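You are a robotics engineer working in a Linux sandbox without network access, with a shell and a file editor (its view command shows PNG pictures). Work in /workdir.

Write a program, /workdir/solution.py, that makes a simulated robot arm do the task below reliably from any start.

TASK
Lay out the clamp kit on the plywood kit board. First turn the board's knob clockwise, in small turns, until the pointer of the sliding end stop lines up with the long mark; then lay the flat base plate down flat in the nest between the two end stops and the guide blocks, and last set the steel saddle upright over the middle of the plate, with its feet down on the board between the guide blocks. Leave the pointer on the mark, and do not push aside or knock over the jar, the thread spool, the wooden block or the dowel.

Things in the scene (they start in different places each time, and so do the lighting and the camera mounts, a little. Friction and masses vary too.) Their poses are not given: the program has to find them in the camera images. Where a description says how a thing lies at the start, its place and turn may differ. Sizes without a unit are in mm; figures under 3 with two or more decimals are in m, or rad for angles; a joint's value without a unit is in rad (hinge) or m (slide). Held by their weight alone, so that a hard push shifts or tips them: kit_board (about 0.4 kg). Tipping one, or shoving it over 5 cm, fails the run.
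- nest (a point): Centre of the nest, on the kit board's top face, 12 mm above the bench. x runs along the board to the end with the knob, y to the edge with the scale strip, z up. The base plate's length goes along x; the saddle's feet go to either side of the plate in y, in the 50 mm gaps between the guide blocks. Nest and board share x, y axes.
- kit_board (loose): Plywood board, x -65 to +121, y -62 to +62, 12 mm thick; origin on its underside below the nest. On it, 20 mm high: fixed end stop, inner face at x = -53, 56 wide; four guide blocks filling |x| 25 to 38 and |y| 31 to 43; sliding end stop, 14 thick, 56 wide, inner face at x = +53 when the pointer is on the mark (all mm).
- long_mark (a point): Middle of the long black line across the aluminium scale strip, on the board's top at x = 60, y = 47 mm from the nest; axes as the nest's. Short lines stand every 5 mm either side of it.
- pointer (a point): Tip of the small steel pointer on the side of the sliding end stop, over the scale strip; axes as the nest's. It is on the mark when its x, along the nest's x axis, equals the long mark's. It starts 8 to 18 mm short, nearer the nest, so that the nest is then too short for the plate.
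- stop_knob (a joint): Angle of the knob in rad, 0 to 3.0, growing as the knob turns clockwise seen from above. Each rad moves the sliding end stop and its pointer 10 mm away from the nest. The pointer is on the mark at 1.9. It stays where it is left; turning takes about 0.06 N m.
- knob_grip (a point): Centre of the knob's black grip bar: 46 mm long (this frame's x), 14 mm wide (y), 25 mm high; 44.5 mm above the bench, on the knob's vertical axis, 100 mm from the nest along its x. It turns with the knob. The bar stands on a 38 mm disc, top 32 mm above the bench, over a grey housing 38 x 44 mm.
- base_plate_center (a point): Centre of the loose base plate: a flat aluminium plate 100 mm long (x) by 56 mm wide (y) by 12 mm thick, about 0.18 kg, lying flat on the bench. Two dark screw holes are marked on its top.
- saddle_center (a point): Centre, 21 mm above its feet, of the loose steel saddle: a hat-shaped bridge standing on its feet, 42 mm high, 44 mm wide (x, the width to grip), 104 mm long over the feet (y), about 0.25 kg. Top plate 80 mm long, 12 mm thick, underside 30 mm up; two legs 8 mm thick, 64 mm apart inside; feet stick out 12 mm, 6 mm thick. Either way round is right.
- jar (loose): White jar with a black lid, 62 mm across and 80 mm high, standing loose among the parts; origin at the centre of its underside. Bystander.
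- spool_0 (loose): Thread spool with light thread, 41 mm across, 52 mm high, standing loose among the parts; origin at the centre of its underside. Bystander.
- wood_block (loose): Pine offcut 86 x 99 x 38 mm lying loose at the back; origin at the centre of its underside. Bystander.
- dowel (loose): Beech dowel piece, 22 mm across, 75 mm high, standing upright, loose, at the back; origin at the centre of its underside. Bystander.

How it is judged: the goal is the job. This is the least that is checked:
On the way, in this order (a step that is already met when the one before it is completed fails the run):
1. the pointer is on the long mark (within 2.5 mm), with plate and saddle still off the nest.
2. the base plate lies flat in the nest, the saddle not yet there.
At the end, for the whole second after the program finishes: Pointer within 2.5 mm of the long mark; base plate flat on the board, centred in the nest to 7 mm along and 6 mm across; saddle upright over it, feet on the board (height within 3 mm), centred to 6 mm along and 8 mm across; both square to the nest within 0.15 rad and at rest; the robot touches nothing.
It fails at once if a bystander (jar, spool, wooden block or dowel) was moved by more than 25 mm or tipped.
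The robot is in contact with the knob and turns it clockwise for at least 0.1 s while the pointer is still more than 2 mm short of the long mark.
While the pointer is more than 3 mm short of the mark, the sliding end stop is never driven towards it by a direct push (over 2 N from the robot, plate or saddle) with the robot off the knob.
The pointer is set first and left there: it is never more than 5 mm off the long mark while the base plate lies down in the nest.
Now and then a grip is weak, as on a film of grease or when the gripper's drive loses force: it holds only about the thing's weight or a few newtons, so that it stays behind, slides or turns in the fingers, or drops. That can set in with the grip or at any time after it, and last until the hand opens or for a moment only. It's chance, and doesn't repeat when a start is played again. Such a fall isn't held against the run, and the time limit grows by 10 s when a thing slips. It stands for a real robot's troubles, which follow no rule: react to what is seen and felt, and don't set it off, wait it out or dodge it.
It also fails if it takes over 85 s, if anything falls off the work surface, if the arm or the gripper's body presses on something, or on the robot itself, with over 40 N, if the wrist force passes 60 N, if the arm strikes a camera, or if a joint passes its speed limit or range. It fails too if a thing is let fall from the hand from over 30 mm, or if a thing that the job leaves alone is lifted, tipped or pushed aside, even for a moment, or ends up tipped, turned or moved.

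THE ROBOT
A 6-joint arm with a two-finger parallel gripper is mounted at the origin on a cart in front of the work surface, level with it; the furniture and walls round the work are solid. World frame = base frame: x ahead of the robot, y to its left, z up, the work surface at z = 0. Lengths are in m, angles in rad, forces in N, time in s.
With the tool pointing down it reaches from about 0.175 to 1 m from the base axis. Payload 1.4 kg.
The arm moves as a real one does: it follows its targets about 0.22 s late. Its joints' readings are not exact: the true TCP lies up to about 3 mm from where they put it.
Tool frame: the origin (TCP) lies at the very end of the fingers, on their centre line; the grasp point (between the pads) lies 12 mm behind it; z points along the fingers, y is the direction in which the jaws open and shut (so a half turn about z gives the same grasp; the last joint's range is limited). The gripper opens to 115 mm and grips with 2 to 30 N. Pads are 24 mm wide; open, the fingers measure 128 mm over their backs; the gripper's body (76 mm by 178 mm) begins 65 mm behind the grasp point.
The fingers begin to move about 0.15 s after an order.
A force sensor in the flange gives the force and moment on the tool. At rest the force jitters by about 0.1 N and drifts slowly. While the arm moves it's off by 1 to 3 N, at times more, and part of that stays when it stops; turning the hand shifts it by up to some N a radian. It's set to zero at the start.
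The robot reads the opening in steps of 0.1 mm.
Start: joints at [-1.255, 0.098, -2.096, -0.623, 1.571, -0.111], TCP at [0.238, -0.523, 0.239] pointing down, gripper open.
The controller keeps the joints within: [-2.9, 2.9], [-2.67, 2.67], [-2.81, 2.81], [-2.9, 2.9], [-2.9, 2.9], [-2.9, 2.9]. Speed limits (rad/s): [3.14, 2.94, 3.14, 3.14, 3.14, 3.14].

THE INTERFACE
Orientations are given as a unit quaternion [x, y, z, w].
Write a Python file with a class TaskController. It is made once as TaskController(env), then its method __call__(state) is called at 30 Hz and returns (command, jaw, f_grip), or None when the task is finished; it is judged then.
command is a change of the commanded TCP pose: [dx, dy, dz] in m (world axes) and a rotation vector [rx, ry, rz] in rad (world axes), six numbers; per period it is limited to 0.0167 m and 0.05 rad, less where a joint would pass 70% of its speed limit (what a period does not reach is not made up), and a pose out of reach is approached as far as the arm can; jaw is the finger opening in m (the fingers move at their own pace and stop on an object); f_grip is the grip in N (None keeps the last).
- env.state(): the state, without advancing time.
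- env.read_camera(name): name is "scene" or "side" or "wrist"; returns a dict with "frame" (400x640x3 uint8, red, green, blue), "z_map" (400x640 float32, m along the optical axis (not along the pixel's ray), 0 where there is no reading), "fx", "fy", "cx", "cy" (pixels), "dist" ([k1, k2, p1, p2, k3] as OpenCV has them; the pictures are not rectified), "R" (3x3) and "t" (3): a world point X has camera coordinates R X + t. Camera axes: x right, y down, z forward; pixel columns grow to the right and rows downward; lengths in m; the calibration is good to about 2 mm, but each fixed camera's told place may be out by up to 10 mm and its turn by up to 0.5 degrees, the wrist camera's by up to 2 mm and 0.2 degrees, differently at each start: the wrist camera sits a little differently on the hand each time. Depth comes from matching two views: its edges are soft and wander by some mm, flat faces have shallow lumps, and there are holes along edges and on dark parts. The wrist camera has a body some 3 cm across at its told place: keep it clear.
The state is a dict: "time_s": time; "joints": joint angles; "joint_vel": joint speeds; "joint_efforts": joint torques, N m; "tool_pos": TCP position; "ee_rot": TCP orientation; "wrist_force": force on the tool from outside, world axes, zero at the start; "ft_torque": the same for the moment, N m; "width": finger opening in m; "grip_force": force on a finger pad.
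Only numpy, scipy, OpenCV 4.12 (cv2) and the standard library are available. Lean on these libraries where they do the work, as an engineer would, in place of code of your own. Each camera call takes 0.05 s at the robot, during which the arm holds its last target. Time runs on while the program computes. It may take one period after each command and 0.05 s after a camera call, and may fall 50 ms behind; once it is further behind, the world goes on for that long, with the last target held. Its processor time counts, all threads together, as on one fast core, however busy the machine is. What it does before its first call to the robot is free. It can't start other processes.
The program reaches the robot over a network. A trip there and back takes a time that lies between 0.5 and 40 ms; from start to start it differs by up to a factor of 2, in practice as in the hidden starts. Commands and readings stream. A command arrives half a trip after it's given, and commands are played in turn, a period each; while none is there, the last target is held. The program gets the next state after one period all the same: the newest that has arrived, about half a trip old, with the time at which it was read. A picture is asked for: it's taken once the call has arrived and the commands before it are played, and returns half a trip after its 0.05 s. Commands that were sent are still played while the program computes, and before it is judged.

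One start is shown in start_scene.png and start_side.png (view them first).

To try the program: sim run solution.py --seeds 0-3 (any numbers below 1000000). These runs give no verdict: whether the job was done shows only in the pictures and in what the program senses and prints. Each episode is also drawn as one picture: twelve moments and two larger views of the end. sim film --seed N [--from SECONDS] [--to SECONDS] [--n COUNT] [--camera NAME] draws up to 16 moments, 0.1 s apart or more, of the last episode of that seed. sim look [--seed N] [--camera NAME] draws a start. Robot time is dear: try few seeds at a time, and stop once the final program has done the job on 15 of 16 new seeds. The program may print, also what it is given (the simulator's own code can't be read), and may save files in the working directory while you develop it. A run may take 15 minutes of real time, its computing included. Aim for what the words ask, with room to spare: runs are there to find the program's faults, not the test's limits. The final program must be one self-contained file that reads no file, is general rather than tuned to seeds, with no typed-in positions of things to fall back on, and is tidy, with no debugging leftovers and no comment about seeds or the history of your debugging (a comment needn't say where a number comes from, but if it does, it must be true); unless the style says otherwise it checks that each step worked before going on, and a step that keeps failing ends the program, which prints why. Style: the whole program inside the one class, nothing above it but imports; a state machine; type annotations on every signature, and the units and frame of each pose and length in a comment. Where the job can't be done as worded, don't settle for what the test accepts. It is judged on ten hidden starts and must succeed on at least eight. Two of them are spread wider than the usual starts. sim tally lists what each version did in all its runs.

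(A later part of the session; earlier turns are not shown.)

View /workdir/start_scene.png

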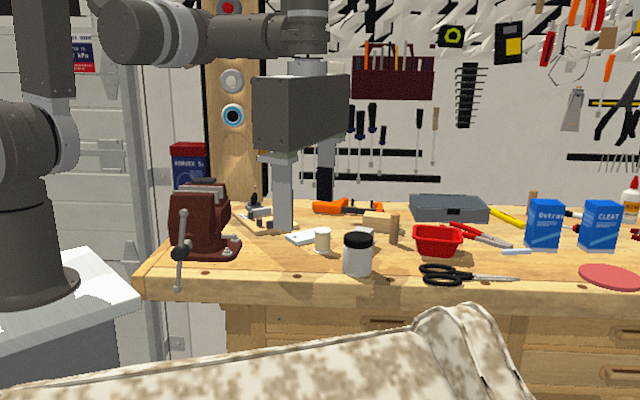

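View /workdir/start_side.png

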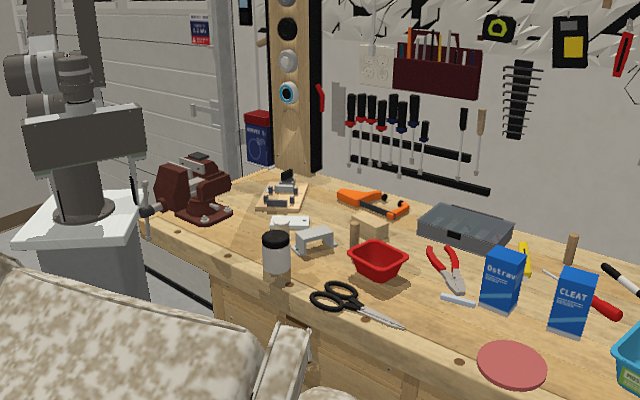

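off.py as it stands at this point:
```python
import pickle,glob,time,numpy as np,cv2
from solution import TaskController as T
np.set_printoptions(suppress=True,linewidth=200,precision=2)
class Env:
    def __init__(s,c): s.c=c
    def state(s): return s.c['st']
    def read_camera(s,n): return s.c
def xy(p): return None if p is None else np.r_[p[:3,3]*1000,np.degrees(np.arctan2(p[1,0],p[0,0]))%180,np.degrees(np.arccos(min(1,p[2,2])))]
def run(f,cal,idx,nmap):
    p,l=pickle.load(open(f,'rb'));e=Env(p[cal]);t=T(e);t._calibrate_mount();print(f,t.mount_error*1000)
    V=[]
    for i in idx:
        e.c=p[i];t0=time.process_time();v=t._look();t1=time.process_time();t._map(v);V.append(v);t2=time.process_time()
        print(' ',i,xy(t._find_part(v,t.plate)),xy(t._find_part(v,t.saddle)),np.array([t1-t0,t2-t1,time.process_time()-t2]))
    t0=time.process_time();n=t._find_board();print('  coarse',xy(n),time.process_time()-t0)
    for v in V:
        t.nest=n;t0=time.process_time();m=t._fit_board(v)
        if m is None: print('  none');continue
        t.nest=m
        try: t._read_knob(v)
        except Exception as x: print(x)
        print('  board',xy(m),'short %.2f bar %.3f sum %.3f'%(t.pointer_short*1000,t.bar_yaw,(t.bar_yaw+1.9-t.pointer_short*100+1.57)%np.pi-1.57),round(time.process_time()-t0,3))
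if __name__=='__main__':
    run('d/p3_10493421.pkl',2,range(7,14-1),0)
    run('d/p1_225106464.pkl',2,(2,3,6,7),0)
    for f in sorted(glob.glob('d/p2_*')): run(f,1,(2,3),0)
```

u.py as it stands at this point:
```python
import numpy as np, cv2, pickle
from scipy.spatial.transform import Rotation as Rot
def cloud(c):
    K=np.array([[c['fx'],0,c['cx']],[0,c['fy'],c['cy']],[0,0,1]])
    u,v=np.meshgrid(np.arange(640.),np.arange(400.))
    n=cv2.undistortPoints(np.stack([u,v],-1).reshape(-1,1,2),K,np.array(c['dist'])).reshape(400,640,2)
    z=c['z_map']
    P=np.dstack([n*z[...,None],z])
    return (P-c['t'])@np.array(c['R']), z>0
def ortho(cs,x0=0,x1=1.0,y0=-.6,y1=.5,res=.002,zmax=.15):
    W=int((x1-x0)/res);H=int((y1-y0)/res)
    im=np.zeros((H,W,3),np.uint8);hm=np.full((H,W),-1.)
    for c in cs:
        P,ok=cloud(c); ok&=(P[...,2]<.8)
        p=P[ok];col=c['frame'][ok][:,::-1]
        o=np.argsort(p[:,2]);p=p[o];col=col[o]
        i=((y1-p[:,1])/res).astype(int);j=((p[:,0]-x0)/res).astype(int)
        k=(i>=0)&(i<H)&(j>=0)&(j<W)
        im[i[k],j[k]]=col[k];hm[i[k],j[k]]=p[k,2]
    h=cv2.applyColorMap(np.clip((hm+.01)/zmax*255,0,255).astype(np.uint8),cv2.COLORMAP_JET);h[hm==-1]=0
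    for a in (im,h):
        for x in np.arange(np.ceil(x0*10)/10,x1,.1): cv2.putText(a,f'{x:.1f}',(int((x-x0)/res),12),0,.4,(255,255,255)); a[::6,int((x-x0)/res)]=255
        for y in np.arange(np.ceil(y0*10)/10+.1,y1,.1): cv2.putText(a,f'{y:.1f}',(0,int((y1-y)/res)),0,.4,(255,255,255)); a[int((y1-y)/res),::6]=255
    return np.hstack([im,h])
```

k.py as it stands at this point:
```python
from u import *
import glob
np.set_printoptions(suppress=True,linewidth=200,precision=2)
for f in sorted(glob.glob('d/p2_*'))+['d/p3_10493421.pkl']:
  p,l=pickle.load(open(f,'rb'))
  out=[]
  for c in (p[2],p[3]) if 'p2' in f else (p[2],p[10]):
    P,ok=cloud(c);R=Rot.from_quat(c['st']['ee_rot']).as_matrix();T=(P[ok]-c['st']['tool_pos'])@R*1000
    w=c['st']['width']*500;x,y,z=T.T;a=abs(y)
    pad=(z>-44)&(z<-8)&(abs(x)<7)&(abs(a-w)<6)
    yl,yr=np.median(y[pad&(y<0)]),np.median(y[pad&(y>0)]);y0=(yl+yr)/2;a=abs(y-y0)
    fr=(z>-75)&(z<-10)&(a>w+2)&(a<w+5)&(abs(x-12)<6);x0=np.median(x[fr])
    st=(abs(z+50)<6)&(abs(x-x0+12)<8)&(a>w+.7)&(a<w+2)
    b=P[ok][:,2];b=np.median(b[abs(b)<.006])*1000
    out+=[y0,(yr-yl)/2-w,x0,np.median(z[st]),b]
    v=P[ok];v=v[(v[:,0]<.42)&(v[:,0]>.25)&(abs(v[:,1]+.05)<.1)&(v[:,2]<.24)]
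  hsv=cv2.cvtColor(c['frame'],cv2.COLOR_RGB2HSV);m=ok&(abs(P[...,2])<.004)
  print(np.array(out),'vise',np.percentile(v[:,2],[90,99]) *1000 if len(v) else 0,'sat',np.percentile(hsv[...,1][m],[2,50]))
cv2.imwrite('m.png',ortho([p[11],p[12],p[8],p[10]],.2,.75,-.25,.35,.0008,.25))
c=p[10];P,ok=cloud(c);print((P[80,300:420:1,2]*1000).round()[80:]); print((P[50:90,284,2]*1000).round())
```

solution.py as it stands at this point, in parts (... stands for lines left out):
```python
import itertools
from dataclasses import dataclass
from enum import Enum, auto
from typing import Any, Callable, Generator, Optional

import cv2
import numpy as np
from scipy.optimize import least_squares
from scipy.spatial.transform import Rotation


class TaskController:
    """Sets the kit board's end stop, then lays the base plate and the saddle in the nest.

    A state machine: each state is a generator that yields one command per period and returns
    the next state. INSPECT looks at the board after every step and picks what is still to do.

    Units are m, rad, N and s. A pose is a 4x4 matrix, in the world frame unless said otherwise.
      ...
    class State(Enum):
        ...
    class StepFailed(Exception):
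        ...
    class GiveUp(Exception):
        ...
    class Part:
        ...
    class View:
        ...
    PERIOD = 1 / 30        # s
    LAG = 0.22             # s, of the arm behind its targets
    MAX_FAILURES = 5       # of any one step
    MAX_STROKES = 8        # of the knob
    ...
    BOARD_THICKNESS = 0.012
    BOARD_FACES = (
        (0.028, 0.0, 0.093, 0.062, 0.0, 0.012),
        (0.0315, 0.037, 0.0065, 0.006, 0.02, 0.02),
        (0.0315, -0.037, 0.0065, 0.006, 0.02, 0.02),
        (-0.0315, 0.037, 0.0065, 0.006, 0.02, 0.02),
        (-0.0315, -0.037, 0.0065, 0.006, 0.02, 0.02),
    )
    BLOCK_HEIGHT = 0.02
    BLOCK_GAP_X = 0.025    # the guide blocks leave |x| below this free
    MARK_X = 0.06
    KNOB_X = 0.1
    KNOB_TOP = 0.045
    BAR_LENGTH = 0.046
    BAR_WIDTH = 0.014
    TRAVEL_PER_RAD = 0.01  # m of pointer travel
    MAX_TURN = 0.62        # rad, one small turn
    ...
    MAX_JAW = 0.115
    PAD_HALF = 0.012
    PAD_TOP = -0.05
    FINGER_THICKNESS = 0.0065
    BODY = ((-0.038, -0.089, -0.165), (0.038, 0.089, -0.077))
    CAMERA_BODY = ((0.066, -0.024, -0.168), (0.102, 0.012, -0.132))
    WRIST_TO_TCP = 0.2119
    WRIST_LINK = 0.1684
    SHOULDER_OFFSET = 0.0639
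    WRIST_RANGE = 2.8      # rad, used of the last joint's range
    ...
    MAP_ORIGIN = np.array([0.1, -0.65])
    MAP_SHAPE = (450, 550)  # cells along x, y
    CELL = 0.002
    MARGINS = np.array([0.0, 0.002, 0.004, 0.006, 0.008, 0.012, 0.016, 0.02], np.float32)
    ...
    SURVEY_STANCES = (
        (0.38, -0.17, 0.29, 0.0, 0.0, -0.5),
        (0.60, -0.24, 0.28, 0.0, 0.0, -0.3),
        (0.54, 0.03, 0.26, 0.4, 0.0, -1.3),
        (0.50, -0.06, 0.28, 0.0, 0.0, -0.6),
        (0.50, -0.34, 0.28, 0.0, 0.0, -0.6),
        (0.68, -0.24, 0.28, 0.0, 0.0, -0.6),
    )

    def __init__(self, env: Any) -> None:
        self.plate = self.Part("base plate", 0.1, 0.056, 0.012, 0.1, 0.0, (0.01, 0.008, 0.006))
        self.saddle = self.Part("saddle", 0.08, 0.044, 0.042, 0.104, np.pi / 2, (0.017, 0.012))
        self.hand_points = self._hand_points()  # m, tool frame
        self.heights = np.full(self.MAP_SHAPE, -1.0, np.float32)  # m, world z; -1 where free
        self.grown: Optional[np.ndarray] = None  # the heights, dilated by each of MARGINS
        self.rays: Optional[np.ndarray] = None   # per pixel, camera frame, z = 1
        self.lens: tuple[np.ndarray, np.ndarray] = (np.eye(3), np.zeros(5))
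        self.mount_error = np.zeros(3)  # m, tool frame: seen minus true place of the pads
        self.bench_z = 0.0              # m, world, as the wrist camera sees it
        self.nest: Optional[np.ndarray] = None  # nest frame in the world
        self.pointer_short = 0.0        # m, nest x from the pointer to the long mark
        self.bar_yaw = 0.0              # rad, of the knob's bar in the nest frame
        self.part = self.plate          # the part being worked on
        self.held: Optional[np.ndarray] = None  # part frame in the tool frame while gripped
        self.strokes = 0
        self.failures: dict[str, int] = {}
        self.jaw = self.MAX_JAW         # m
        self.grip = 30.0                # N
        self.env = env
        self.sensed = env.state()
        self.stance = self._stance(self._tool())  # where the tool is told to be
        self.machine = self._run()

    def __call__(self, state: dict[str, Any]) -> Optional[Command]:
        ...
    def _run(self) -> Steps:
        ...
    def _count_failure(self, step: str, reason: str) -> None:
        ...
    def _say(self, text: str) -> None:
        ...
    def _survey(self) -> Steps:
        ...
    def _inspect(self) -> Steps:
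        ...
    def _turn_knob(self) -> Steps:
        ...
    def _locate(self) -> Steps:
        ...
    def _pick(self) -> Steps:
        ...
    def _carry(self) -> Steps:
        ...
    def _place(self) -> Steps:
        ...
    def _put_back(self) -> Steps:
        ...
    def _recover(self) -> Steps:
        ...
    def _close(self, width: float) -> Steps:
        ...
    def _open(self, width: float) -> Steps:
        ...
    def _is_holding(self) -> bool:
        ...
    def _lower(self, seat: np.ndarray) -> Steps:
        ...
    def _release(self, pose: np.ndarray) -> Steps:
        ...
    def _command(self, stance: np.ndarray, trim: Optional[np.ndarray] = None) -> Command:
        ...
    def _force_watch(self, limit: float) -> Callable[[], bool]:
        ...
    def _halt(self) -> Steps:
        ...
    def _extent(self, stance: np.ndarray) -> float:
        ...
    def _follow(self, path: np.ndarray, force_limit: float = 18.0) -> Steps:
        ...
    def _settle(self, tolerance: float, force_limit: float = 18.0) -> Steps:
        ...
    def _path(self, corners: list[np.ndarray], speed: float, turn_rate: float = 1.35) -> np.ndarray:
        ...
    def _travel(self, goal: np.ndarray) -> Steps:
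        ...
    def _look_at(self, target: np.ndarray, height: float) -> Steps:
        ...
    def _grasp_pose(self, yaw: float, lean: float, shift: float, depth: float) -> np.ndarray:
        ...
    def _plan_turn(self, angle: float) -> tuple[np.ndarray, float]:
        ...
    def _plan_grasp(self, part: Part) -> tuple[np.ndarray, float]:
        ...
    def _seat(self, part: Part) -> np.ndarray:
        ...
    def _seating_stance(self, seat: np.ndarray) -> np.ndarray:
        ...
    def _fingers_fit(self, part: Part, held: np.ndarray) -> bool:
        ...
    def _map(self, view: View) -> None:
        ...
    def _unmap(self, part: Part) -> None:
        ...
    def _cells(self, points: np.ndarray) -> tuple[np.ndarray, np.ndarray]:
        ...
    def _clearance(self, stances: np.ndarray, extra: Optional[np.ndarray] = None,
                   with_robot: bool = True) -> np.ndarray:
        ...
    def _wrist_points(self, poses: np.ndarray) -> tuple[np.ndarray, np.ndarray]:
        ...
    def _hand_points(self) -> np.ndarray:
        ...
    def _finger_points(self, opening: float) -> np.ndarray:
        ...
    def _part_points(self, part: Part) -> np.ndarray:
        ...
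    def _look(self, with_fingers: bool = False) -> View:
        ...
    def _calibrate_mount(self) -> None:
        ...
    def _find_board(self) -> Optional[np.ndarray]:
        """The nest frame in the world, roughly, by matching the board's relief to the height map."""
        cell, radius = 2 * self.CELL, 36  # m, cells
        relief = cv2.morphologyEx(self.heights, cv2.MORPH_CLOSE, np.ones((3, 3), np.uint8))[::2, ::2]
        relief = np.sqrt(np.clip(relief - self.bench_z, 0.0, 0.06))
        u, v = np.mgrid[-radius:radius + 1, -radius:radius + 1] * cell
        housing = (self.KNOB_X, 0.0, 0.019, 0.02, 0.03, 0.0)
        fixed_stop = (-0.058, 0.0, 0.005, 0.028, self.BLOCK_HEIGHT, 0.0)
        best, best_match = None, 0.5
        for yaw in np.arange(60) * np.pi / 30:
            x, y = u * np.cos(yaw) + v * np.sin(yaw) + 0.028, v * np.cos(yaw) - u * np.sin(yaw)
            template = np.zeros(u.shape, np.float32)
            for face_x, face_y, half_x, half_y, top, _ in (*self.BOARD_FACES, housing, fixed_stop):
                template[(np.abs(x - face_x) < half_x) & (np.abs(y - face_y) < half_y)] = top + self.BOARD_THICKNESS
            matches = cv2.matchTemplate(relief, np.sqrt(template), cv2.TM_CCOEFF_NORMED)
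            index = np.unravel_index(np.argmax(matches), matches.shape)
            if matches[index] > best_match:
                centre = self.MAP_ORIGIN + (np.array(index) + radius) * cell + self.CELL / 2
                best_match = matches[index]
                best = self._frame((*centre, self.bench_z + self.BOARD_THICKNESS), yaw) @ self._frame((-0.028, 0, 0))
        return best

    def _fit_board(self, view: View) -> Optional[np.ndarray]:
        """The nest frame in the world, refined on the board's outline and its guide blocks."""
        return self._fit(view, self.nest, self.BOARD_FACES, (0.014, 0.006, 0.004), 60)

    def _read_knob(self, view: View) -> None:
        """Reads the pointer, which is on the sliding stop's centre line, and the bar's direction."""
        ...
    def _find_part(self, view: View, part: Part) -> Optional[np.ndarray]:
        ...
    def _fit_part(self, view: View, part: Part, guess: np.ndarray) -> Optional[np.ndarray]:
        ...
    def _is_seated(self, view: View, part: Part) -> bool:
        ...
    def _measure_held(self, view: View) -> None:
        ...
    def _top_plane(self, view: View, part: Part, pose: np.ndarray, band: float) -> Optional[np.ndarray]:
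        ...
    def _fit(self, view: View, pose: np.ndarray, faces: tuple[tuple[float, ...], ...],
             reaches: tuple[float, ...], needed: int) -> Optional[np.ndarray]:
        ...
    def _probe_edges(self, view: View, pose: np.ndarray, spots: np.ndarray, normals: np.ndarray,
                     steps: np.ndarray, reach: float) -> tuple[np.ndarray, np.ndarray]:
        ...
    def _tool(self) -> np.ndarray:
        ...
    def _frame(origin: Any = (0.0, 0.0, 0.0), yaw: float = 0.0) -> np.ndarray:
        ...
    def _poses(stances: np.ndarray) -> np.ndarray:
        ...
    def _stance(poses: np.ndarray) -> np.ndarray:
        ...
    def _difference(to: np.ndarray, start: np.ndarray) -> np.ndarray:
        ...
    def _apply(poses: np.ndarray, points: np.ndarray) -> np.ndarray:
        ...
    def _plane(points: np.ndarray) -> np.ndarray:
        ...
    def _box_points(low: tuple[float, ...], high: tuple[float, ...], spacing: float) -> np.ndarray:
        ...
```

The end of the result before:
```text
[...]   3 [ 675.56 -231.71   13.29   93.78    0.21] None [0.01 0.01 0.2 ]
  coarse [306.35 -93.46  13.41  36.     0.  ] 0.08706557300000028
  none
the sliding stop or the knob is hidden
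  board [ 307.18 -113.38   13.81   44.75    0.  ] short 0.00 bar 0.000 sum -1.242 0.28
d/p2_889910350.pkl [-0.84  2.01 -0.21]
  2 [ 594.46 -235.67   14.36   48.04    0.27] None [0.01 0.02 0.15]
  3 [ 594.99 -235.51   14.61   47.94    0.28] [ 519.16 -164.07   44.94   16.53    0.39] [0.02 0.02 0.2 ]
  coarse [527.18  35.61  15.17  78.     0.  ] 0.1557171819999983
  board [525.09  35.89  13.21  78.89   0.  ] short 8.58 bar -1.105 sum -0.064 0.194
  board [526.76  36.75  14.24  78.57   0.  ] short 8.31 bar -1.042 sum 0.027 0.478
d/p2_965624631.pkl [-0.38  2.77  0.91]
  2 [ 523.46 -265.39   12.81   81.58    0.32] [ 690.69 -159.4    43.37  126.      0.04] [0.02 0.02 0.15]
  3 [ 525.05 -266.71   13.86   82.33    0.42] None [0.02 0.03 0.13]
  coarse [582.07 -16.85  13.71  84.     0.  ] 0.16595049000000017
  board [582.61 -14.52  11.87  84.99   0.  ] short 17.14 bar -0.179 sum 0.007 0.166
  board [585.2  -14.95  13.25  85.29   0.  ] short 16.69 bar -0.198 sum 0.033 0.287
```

```bash
cd /workdir; python3 - <<'E'
s=open('solution.py').read()
i=s.index('        cell, radius = 2 * self.CELL, 36'); j=s.index('    def _fit_board')
s=s[:i]+'''        cell, radius = 2 * self.CELL, 32  # m, cells
        relief = cv2.morphologyEx(self.heights, cv2.MORPH_CLOSE, np.ones((3, 3), np.uint8))[::2, ::2]
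        relief = relief - self.bench_z - self.BOARD_THICKNESS
        levels = np.float32(np.dstack([np.abs(relief) < 0.005, (relief > 0.013) & (relief < 0.05)]))
        middle, _, half_x, half_y, _, _ = self.BOARD_FACES[0]
        fittings = [face[:4] for face in self.BOARD_FACES[1:]]
        fittings += [(self.KNOB_X, 0.0, 0.019, 0.022), (-0.058, 0.0, 0.005, 0.028)]  # housing, fixed stop
        u, v = np.mgrid[-radius:radius + 1, -radius:radius + 1] * cell
        best, best_match = None, 0.5
        for yaw in np.arange(72) * np.pi / 36:
            x, y = u * np.cos(yaw) + v * np.sin(yaw) + middle, v * np.cos(yaw) - u * np.sin(yaw)
            outside = np.maximum(np.abs(x - middle) - half_x, np.abs(y) - half_y)
            raised = np.any([(np.abs(x - a) < c) & (np.abs(y - b) < d) for a, b, c, d in fittings], axis=0)
            bare, border = (outside < 0) & ~raised, (outside >= 0) & (outside < 0.012)
            template = np.float32(np.dstack([1.0 * bare - border, 3.0 * raised - 0.5 * bare]))
            matches = cv2.matchTemplate(levels, template, cv2.TM_CCORR) / template.clip(min=0).sum()
            index = np.unravel_index(np.argmax(matches), matches.shape)
            if matches[index] > best_match:
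                centre = self.MAP_ORIGIN + (np.array(index) + radius) * cell + self.CELL / 2
                best_match = matches[index]
                best = self._frame((*centre, self.bench_z + self.BOARD_THICKNESS), yaw)
        return None if best is None else best @ self._frame((-middle, 0.0, 0.0))

'''+s[j:]
s=s.replace('''    def __init__(self, env: Any) -> None:
''','''    def __init__(self, env: Any) -> None:
        cv2.setNumThreads(1)
''')
open('solution.py','w').write(s)
E
OPENBLAS_NUM_THREADS=1 python3 off.py | grep -E "pkl|coarse|board|none"
cat > mk.py <<'E'
# builds dev.py: solution + recording
s=open('solution.py').read().replace('class TaskController:','class Base:')
s+='''
import pickle, time, traceback
class Rec:
    def __init__(s,e): s.e=e; s.pics=[]
    def state(s): return s.e.state()
    def read_camera(s,n):
        c=s.e.read_camera(n); d=dict(c); d['st']=s.e.state(); s.pics.append(d); return c
class TaskController(Base):
    def __init__(s,env):
        np.set_printoptions(suppress=True,precision=1,linewidth=200)
        s.log=[]; super().__init__(Rec(env))
        for n in ('_survey','_inspect','_turn_knob','_locate','_pick','_carry','_place','_put_back','_recover'):
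            def w(f=getattr(s,n),n=n):
                s.cur=n; s.marks.append((n[1:5],round(s.sensed['time_s'],1))); return f()
            setattr(s,n,w)
        s.marks=[]
    def __call__(s,st):
        try: r=super().__call__(st)
        except Exception: traceback.print_exc(); print(traceback.format_exc()); r=None
        s.log.append((st,s.stance.copy(),s.cur,s.jaw))
        if r is None or st['time_s']>84:
            print(' '.join(f'{a}:{b}' for a,b in s.marks))
            f=f'd/r_{time.time_ns()%10**9}.pkl';pickle.dump((s.env.pics,s.log),open(f,'wb'));print(f,'mount',s.mount_error*1e3,'bench %.1f'%(s.bench_z*1e3))
            return None
        return r
    def _plan_turn(s,a):
        arc,w=super()._plan_turn(a); print('   turn %.2f w%.0f'%(a,w*1e3),arc[0,:3]*1e3,np.degrees(arc[0,3:]),'->%.0f'%np.degrees(arc[-1,5]),'clr %.0f'%(s._clearance(arc).min()*1e3),'board %.1f'%np.degrees(np.arctan2(s.nest[1,0],s.nest[0,0])),s.nest[:3,3]*1e3); return arc,w
    def _plan_grasp(s,p):
        g,o=super()._plan_grasp(p); print('   grasp',g[:3]*1e3,np.degrees(g[3:]),'open %.0f'%(o*1e3),'clr',s._clearance(g[None],s._finger_points(o))*1e3,'board %.1f'%np.degrees(np.arctan2(s.nest[1,0],s.nest[0,0])),s.nest[:3,3]*1e3); return g,o
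    def _measure_held(s,v):
        b=s.held; super()._measure_held(v); d=s._difference(s.held,b); print('   held',s.held[:3,3]*1e3,'chg',d[:3]*1e3,np.degrees(d[3:]),'F %.1f w %.1f'%(s.sensed['grip_force'],s.sensed['width']*1e3))
    def _lower(s,seat):
        g=yield from super()._lower(seat); print('   gap %.1f'%(g*1e3),s.nest[:3,3]*1e3); return g
'''
open('dev.py','w').write(s)
E
python3 mk.py; sim run dev.py --seeds 3
```

```text
d/p3_10493421.pkl [0.12 1.72 0.46]
  coarse [547.44  55.11  14.39  95.     0.  ] 2.2238932460000003
  board [546.95  53.96  12.23  96.16   0.  ] short 0.00 bar 0.000 sum -1.242 0.29
  board [548.98  55.85  13.87  96.03   0.  ] short 0.00 bar 0.000 sum -1.242 0.06
  board [549.12  56.05  13.84  96.04   0.  ] short 0.00 bar 0.000 sum -1.242 0.067
  board [550.08  53.57  13.8   96.2    0.  ] short 17.69 bar -0.205 sum -0.075 0.077
  board [551.12  55.1   13.99  96.3    0.  ] short 17.00 bar -0.219 sum -0.019 0.075
  board [550.52  55.17  13.74  95.96   0.  ] short 16.70 bar -0.218 sum 0.012 0.077
d/p1_225106464.pkl [0.14 1.71 0.49]
  coarse [547.44  55.11  14.38  95.     0.  ] 1.9887981870000004
  board [548.03  54.75  13.95  95.98   0.  ] short 0.00 bar 0.000 sum -1.242 0.042
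  board [550.45  54.98  13.78  96.28   0.  ] short 17.11 bar -0.168 sum 0.021 0.053
  board [550.64  54.93  14.05  96.18   0.  ] short 17.07 bar -0.188 sum 0.005 0.046
  board [549.32  54.97  13.69  95.96   0.  ] short 17.07 bar -0.188 sum 0.005 0.06
d/p2_159140368.pkl [ 0.6   1.51 -0.11]
  coarse [592.14  15.43  15.01  80.     0.  ] 1.8413756059999997
  board [591.23  15.13  14.24  82.28   0.  ] short 14.84 bar -0.399 sum 0.017 0.045
  board [592.58  16.01  14.51  82.47   0.  ] short 14.12 bar -0.433 sum 0.056 0.041
d/p2_196776377.pkl [-0.55  0.62  1.36]
  coarse [552.14   7.43  14.66  80.     0.  ] 1.7764056869999987
  board [549.5    6.54  13.15  78.03   0.  ] short 15.12 bar -0.399 sum -0.011 0.044
  board [551.2    7.04  13.95  78.06   0.  ] short 14.49 bar -0.422 sum 0.030 0.041
d/p2_223225050.pkl [-0.78  0.39  1.52]
  coarse [556.14 -32.57  15.08  80.     0.  ] 1.6567811629999998
  board [557.05 -31.25  14.32  81.31   0.  ] short 13.83 bar -0.645 sum -0.128 0.038
  board [559.05 -30.1   14.46  81.2    0.  ] short 12.52 bar -0.624 sum 0.024 0.04
d/p2_225875861.pkl [-1.46  2.18  2.05]
  coarse [529.75 -24.05  14.55  75.     0.  ] 1.6056772059999975
  board [528.64 -22.23  12.31  76.77   0.  ] short 16.46 bar -0.255 sum -0.001 0.833
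  board [531.43 -22.    13.63  76.89   0.  ] short 15.98 bar -0.219 sum 0.083 0.102
d/p2_641524823.pkl [-0.11 -0.04  0.56]
  coarse [ 528.14 -116.57   13.02   80.      0.  ] 1.5660556999999997
  board [ 523.78 -116.32   12.54   77.97    0.  ] short 11.86 bar -0.654 sum 0.060 0.035
  board [ 526.25 -116.72   12.55   77.5     0.  ] short 12.55 bar -0.672 sum -0.027 0.034
d/p2_679886790.pkl [-0.6   2.21  0.93]
  coarse [612.25   7.95  14.73 105.     0.  ] 1.5515196259999975
  board [610.79   8.9   14.02 105.88   0.  ] short 12.46 bar -0.761 sum -0.107 0.035
  board [612.43   9.05  14.41 105.63   0.  ] short 11.29 bar -0.746 sum 0.025 0.033
d/p2_827578351.pkl [0.62 1.33 0.39]
  coarse [605.   -41.    14.03  90.     0.  ] 1.5714242600000006
  board [605.36 -42.33  12.62  88.65   0.  ] short 15.95 bar -0.288 sum 0.017 0.04
  board [606.28 -42.06  13.6   88.81   0.  ] short 15.53 bar -0.328 sum 0.020 0.034
d/p2_830356662.pkl [-1.2   1.36  0.82]
  coarse [ 533.   -137.     13.41   90.      0.  ] 1.5294195769999988
  board [ 527.96 -135.45   12.4    88.54    0.  ] short 11.61 bar -0.764 sum -0.025 0.035
  board [ 530.57 -135.47   13.18   88.23    0.  ] short 12.21 bar -0.716 sum -0.037 0.033
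d/p2_889910350.pkl [-0.84  2.01 -0.21]
  coarse [528.14  35.43  15.17  80.     0.  ] 1.5467803339999975
  board [525.11  35.88  13.18  78.9    0.  ] short 8.56 bar -1.107 sum -0.063 0.034
  board [526.75  36.75  14.25  78.57   0.  ] short 8.31 bar -1.042 sum 0.027 0.034
d/p2_965624631.pkl [-0.38  2.77  0.91]
  coarse [582.56 -16.89  13.71  85.     0.  ] 1.544006969999998
  board [582.61 -14.54  11.87  84.99   0.  ] short 17.14 bar -0.179 sum 0.008 0.034
  board [585.19 -14.95  13.25  85.29   0.  ] short 16.69 bar -0.198 sum 0.033 0.033
seed 3: stopped at 24.62 s: the arm or the gripper's body pressed on something with over 40 N (arm forearm on bench_vice_c9) (24.62 s, 2.27 s of it while the program computed)
  peaks (forces smoothed over 0.04 s; joint_speed as a share of its limit): {'wrist_N': 2.48, 'joint_speed': 0.63}
  printed:
    [  7.3 s] pointer 16.7 mm short of the mark
       turn 0.56 w14 [540.8 153.8  41.7] [ 11.4  -0.8 -94.2] ->-126 clr 16 board 96.2 [551.7  54.4  14.3]
    [ 14.0 s] finding the board: it is not where it was
    [ 21.6 s] pointer 16.8 mm short of the mark
       turn 0.56 w14 [541.6 153.6  44. ] [ 18.9 -13.   55.5] ->24 clr 8 board 67.4 [503.1  61.3  14.3]
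seed 3 drawn, picture: /workdir/pics/film_14_3.png
1 run
```

View /workdir/pics/film_14_3.png

```bash
cd /workdir; sim film --seed 3 --from 8.5 --to 13 --n 16 --camera wrist
```

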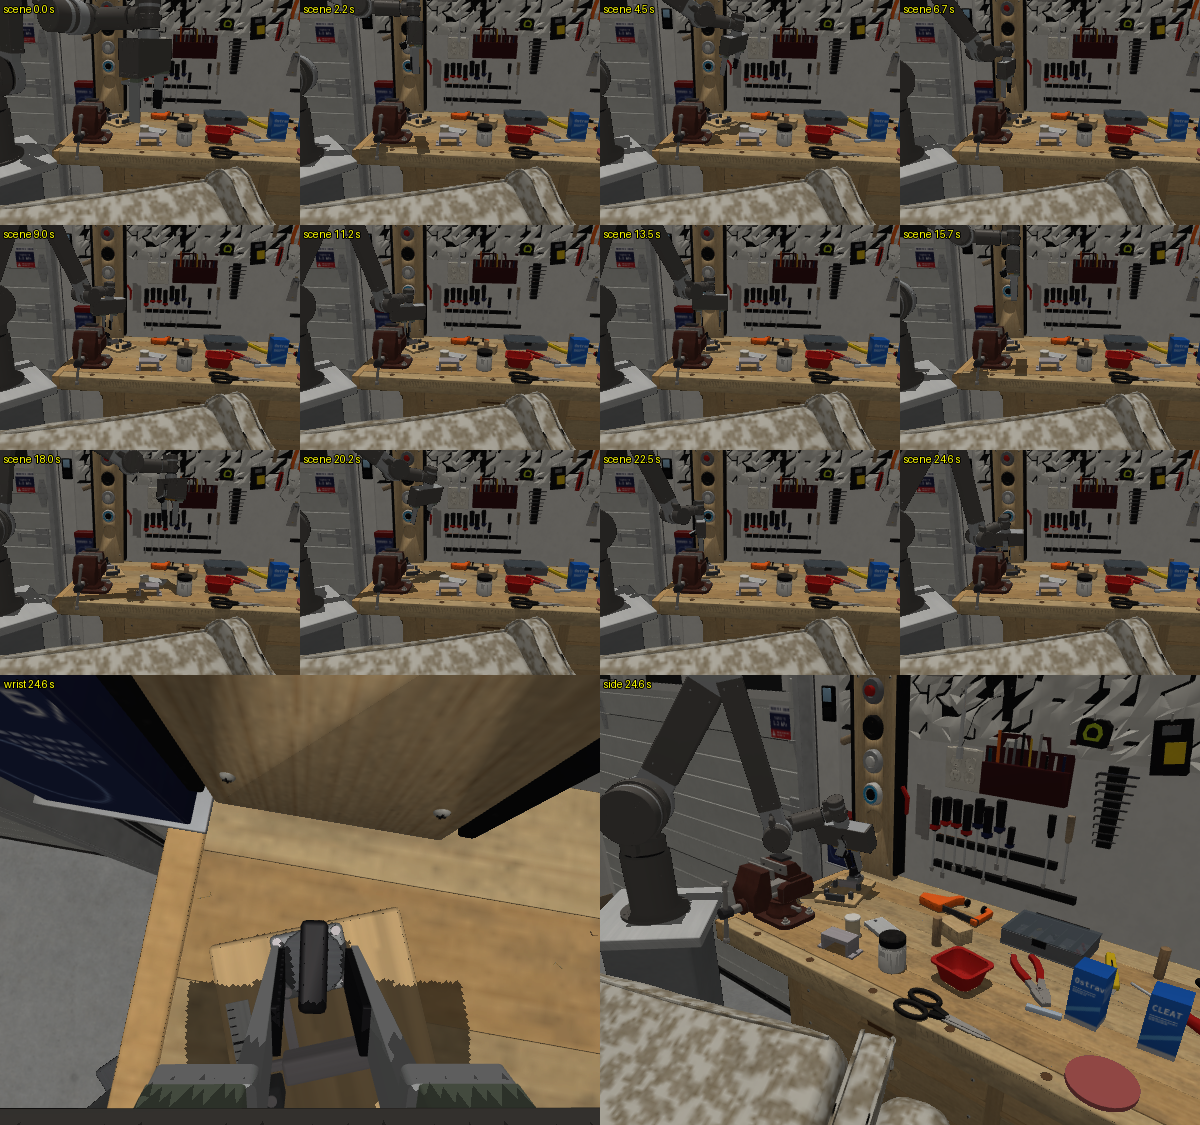

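```text
picture: /workdir/pics/part_0_3.png
```

View /workdir/pics/part_0_3.png

```bash
cd /workdir; cat > k.py <<'E'
from u import *
from solution import TaskController as T
p,l=pickle.load(open('d/p3_10493421.pkl','rb'))
im=np.zeros((700,1800,3),np.uint8)
for i,col in ((0,(255,255,0)),(1,(0,255,255)),(3,(255,0,255)),(5,(0,255,0)),(6,(0,0,255))):
  c=p[i];P,ok=cloud(c);q=c['st']['joints'];R=Rot.from_quat(c['st']['ee_rot']).as_matrix()
  e=np.array([np.cos(q[0]),np.sin(q[0]),0]);n=np.array([-e[1],e[0],0]);a4=q[1]-q[2]+q[3];u=e*np.sin(a4)+np.array([0,0,np.cos(a4)])
  J=c['st']['tool_pos']-.2119*R[:,2]-.1684*u
  X=(P[ok]-J)@np.c_[u,n,np.cross(u,n)]*1000;X=X[(abs(X[:,0])<140)&(abs(X[:,1])<140)&(X[:,2]>-100)&(X[:,2]<170)]
  for x,y,z in X:
    cv2.circle(im,(int(300+2*x),int(400-2*z)),0,col);cv2.circle(im,(int(900+2*y),int(400-2*z)),0,col);cv2.circle(im,(int(1500+2*x),int(400-2*y)),0,col)
im[::100,::4]=128;im[::4,::100]=128
cv2.imwrite('m2.png',im)
t=T.__new__(T)
for z in (.044,.055,.07):
  ps=T._poses(np.array([[.5416,.1536,z,*np.radians([18.9,-13,55.5])]]));w,_=t._wrist_points(ps);print(w[0,-56:].min(0),w[0,-56:].max(0),w[0,-56+3])
E
python3 k.py; sim film --seed 3 --from 23.5 --to 24.6 --n 4 --camera side
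```

View /workdir/m2.png

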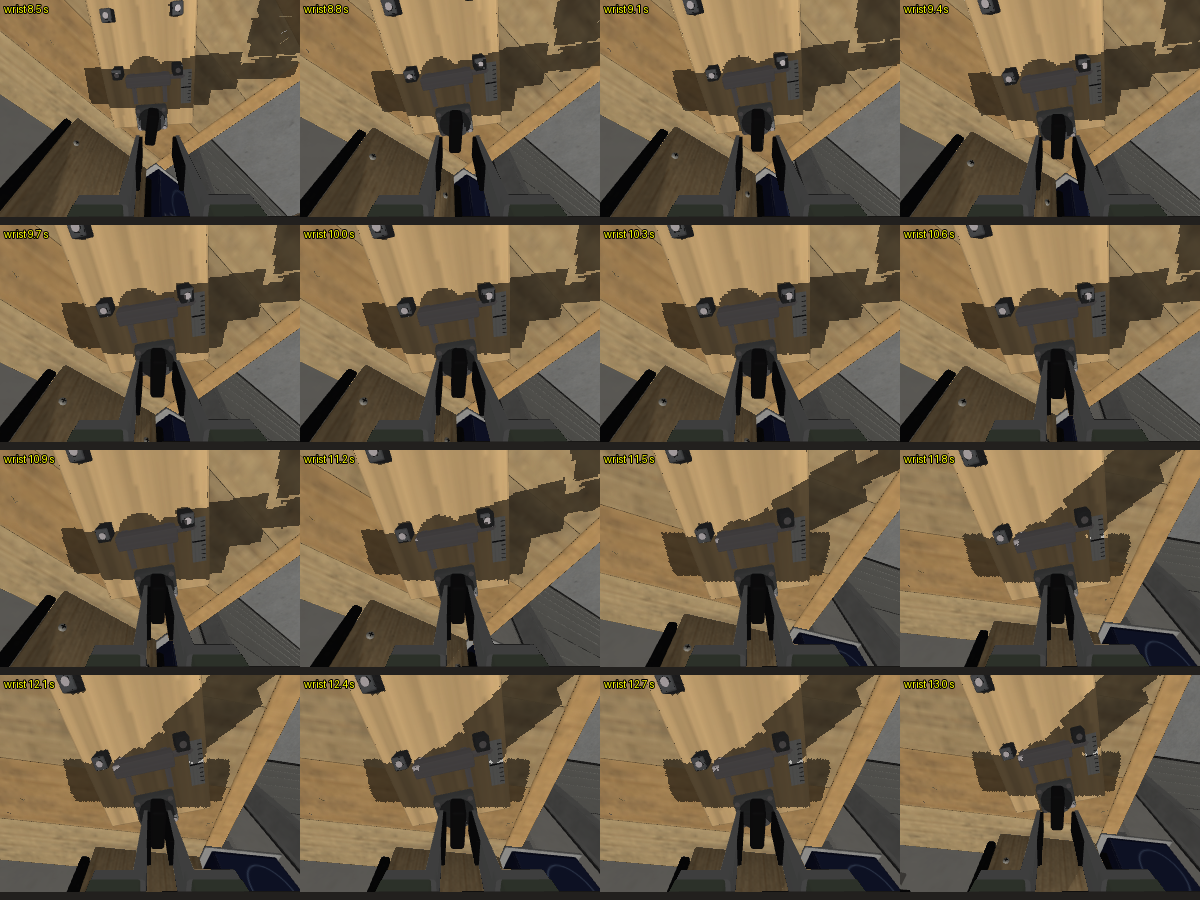

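```text
[ 0.2934514  -0.01308085  0.16073623] [0.37247768 0.11501116 0.20694286] [ 0.34506389 -0.01106632  0.16073623]
[ 0.2934514  -0.01308085  0.17173623] [0.37247768 0.11501116 0.21794286] [ 0.34506389 -0.01106632  0.17173623]
[ 0.2934514  -0.01308085  0.18673623] [0.37247768 0.11501116 0.23294286] [ 0.34506389 -0.01106632  0.18673623]
picture: /workdir/pics/part_1_3.png
```

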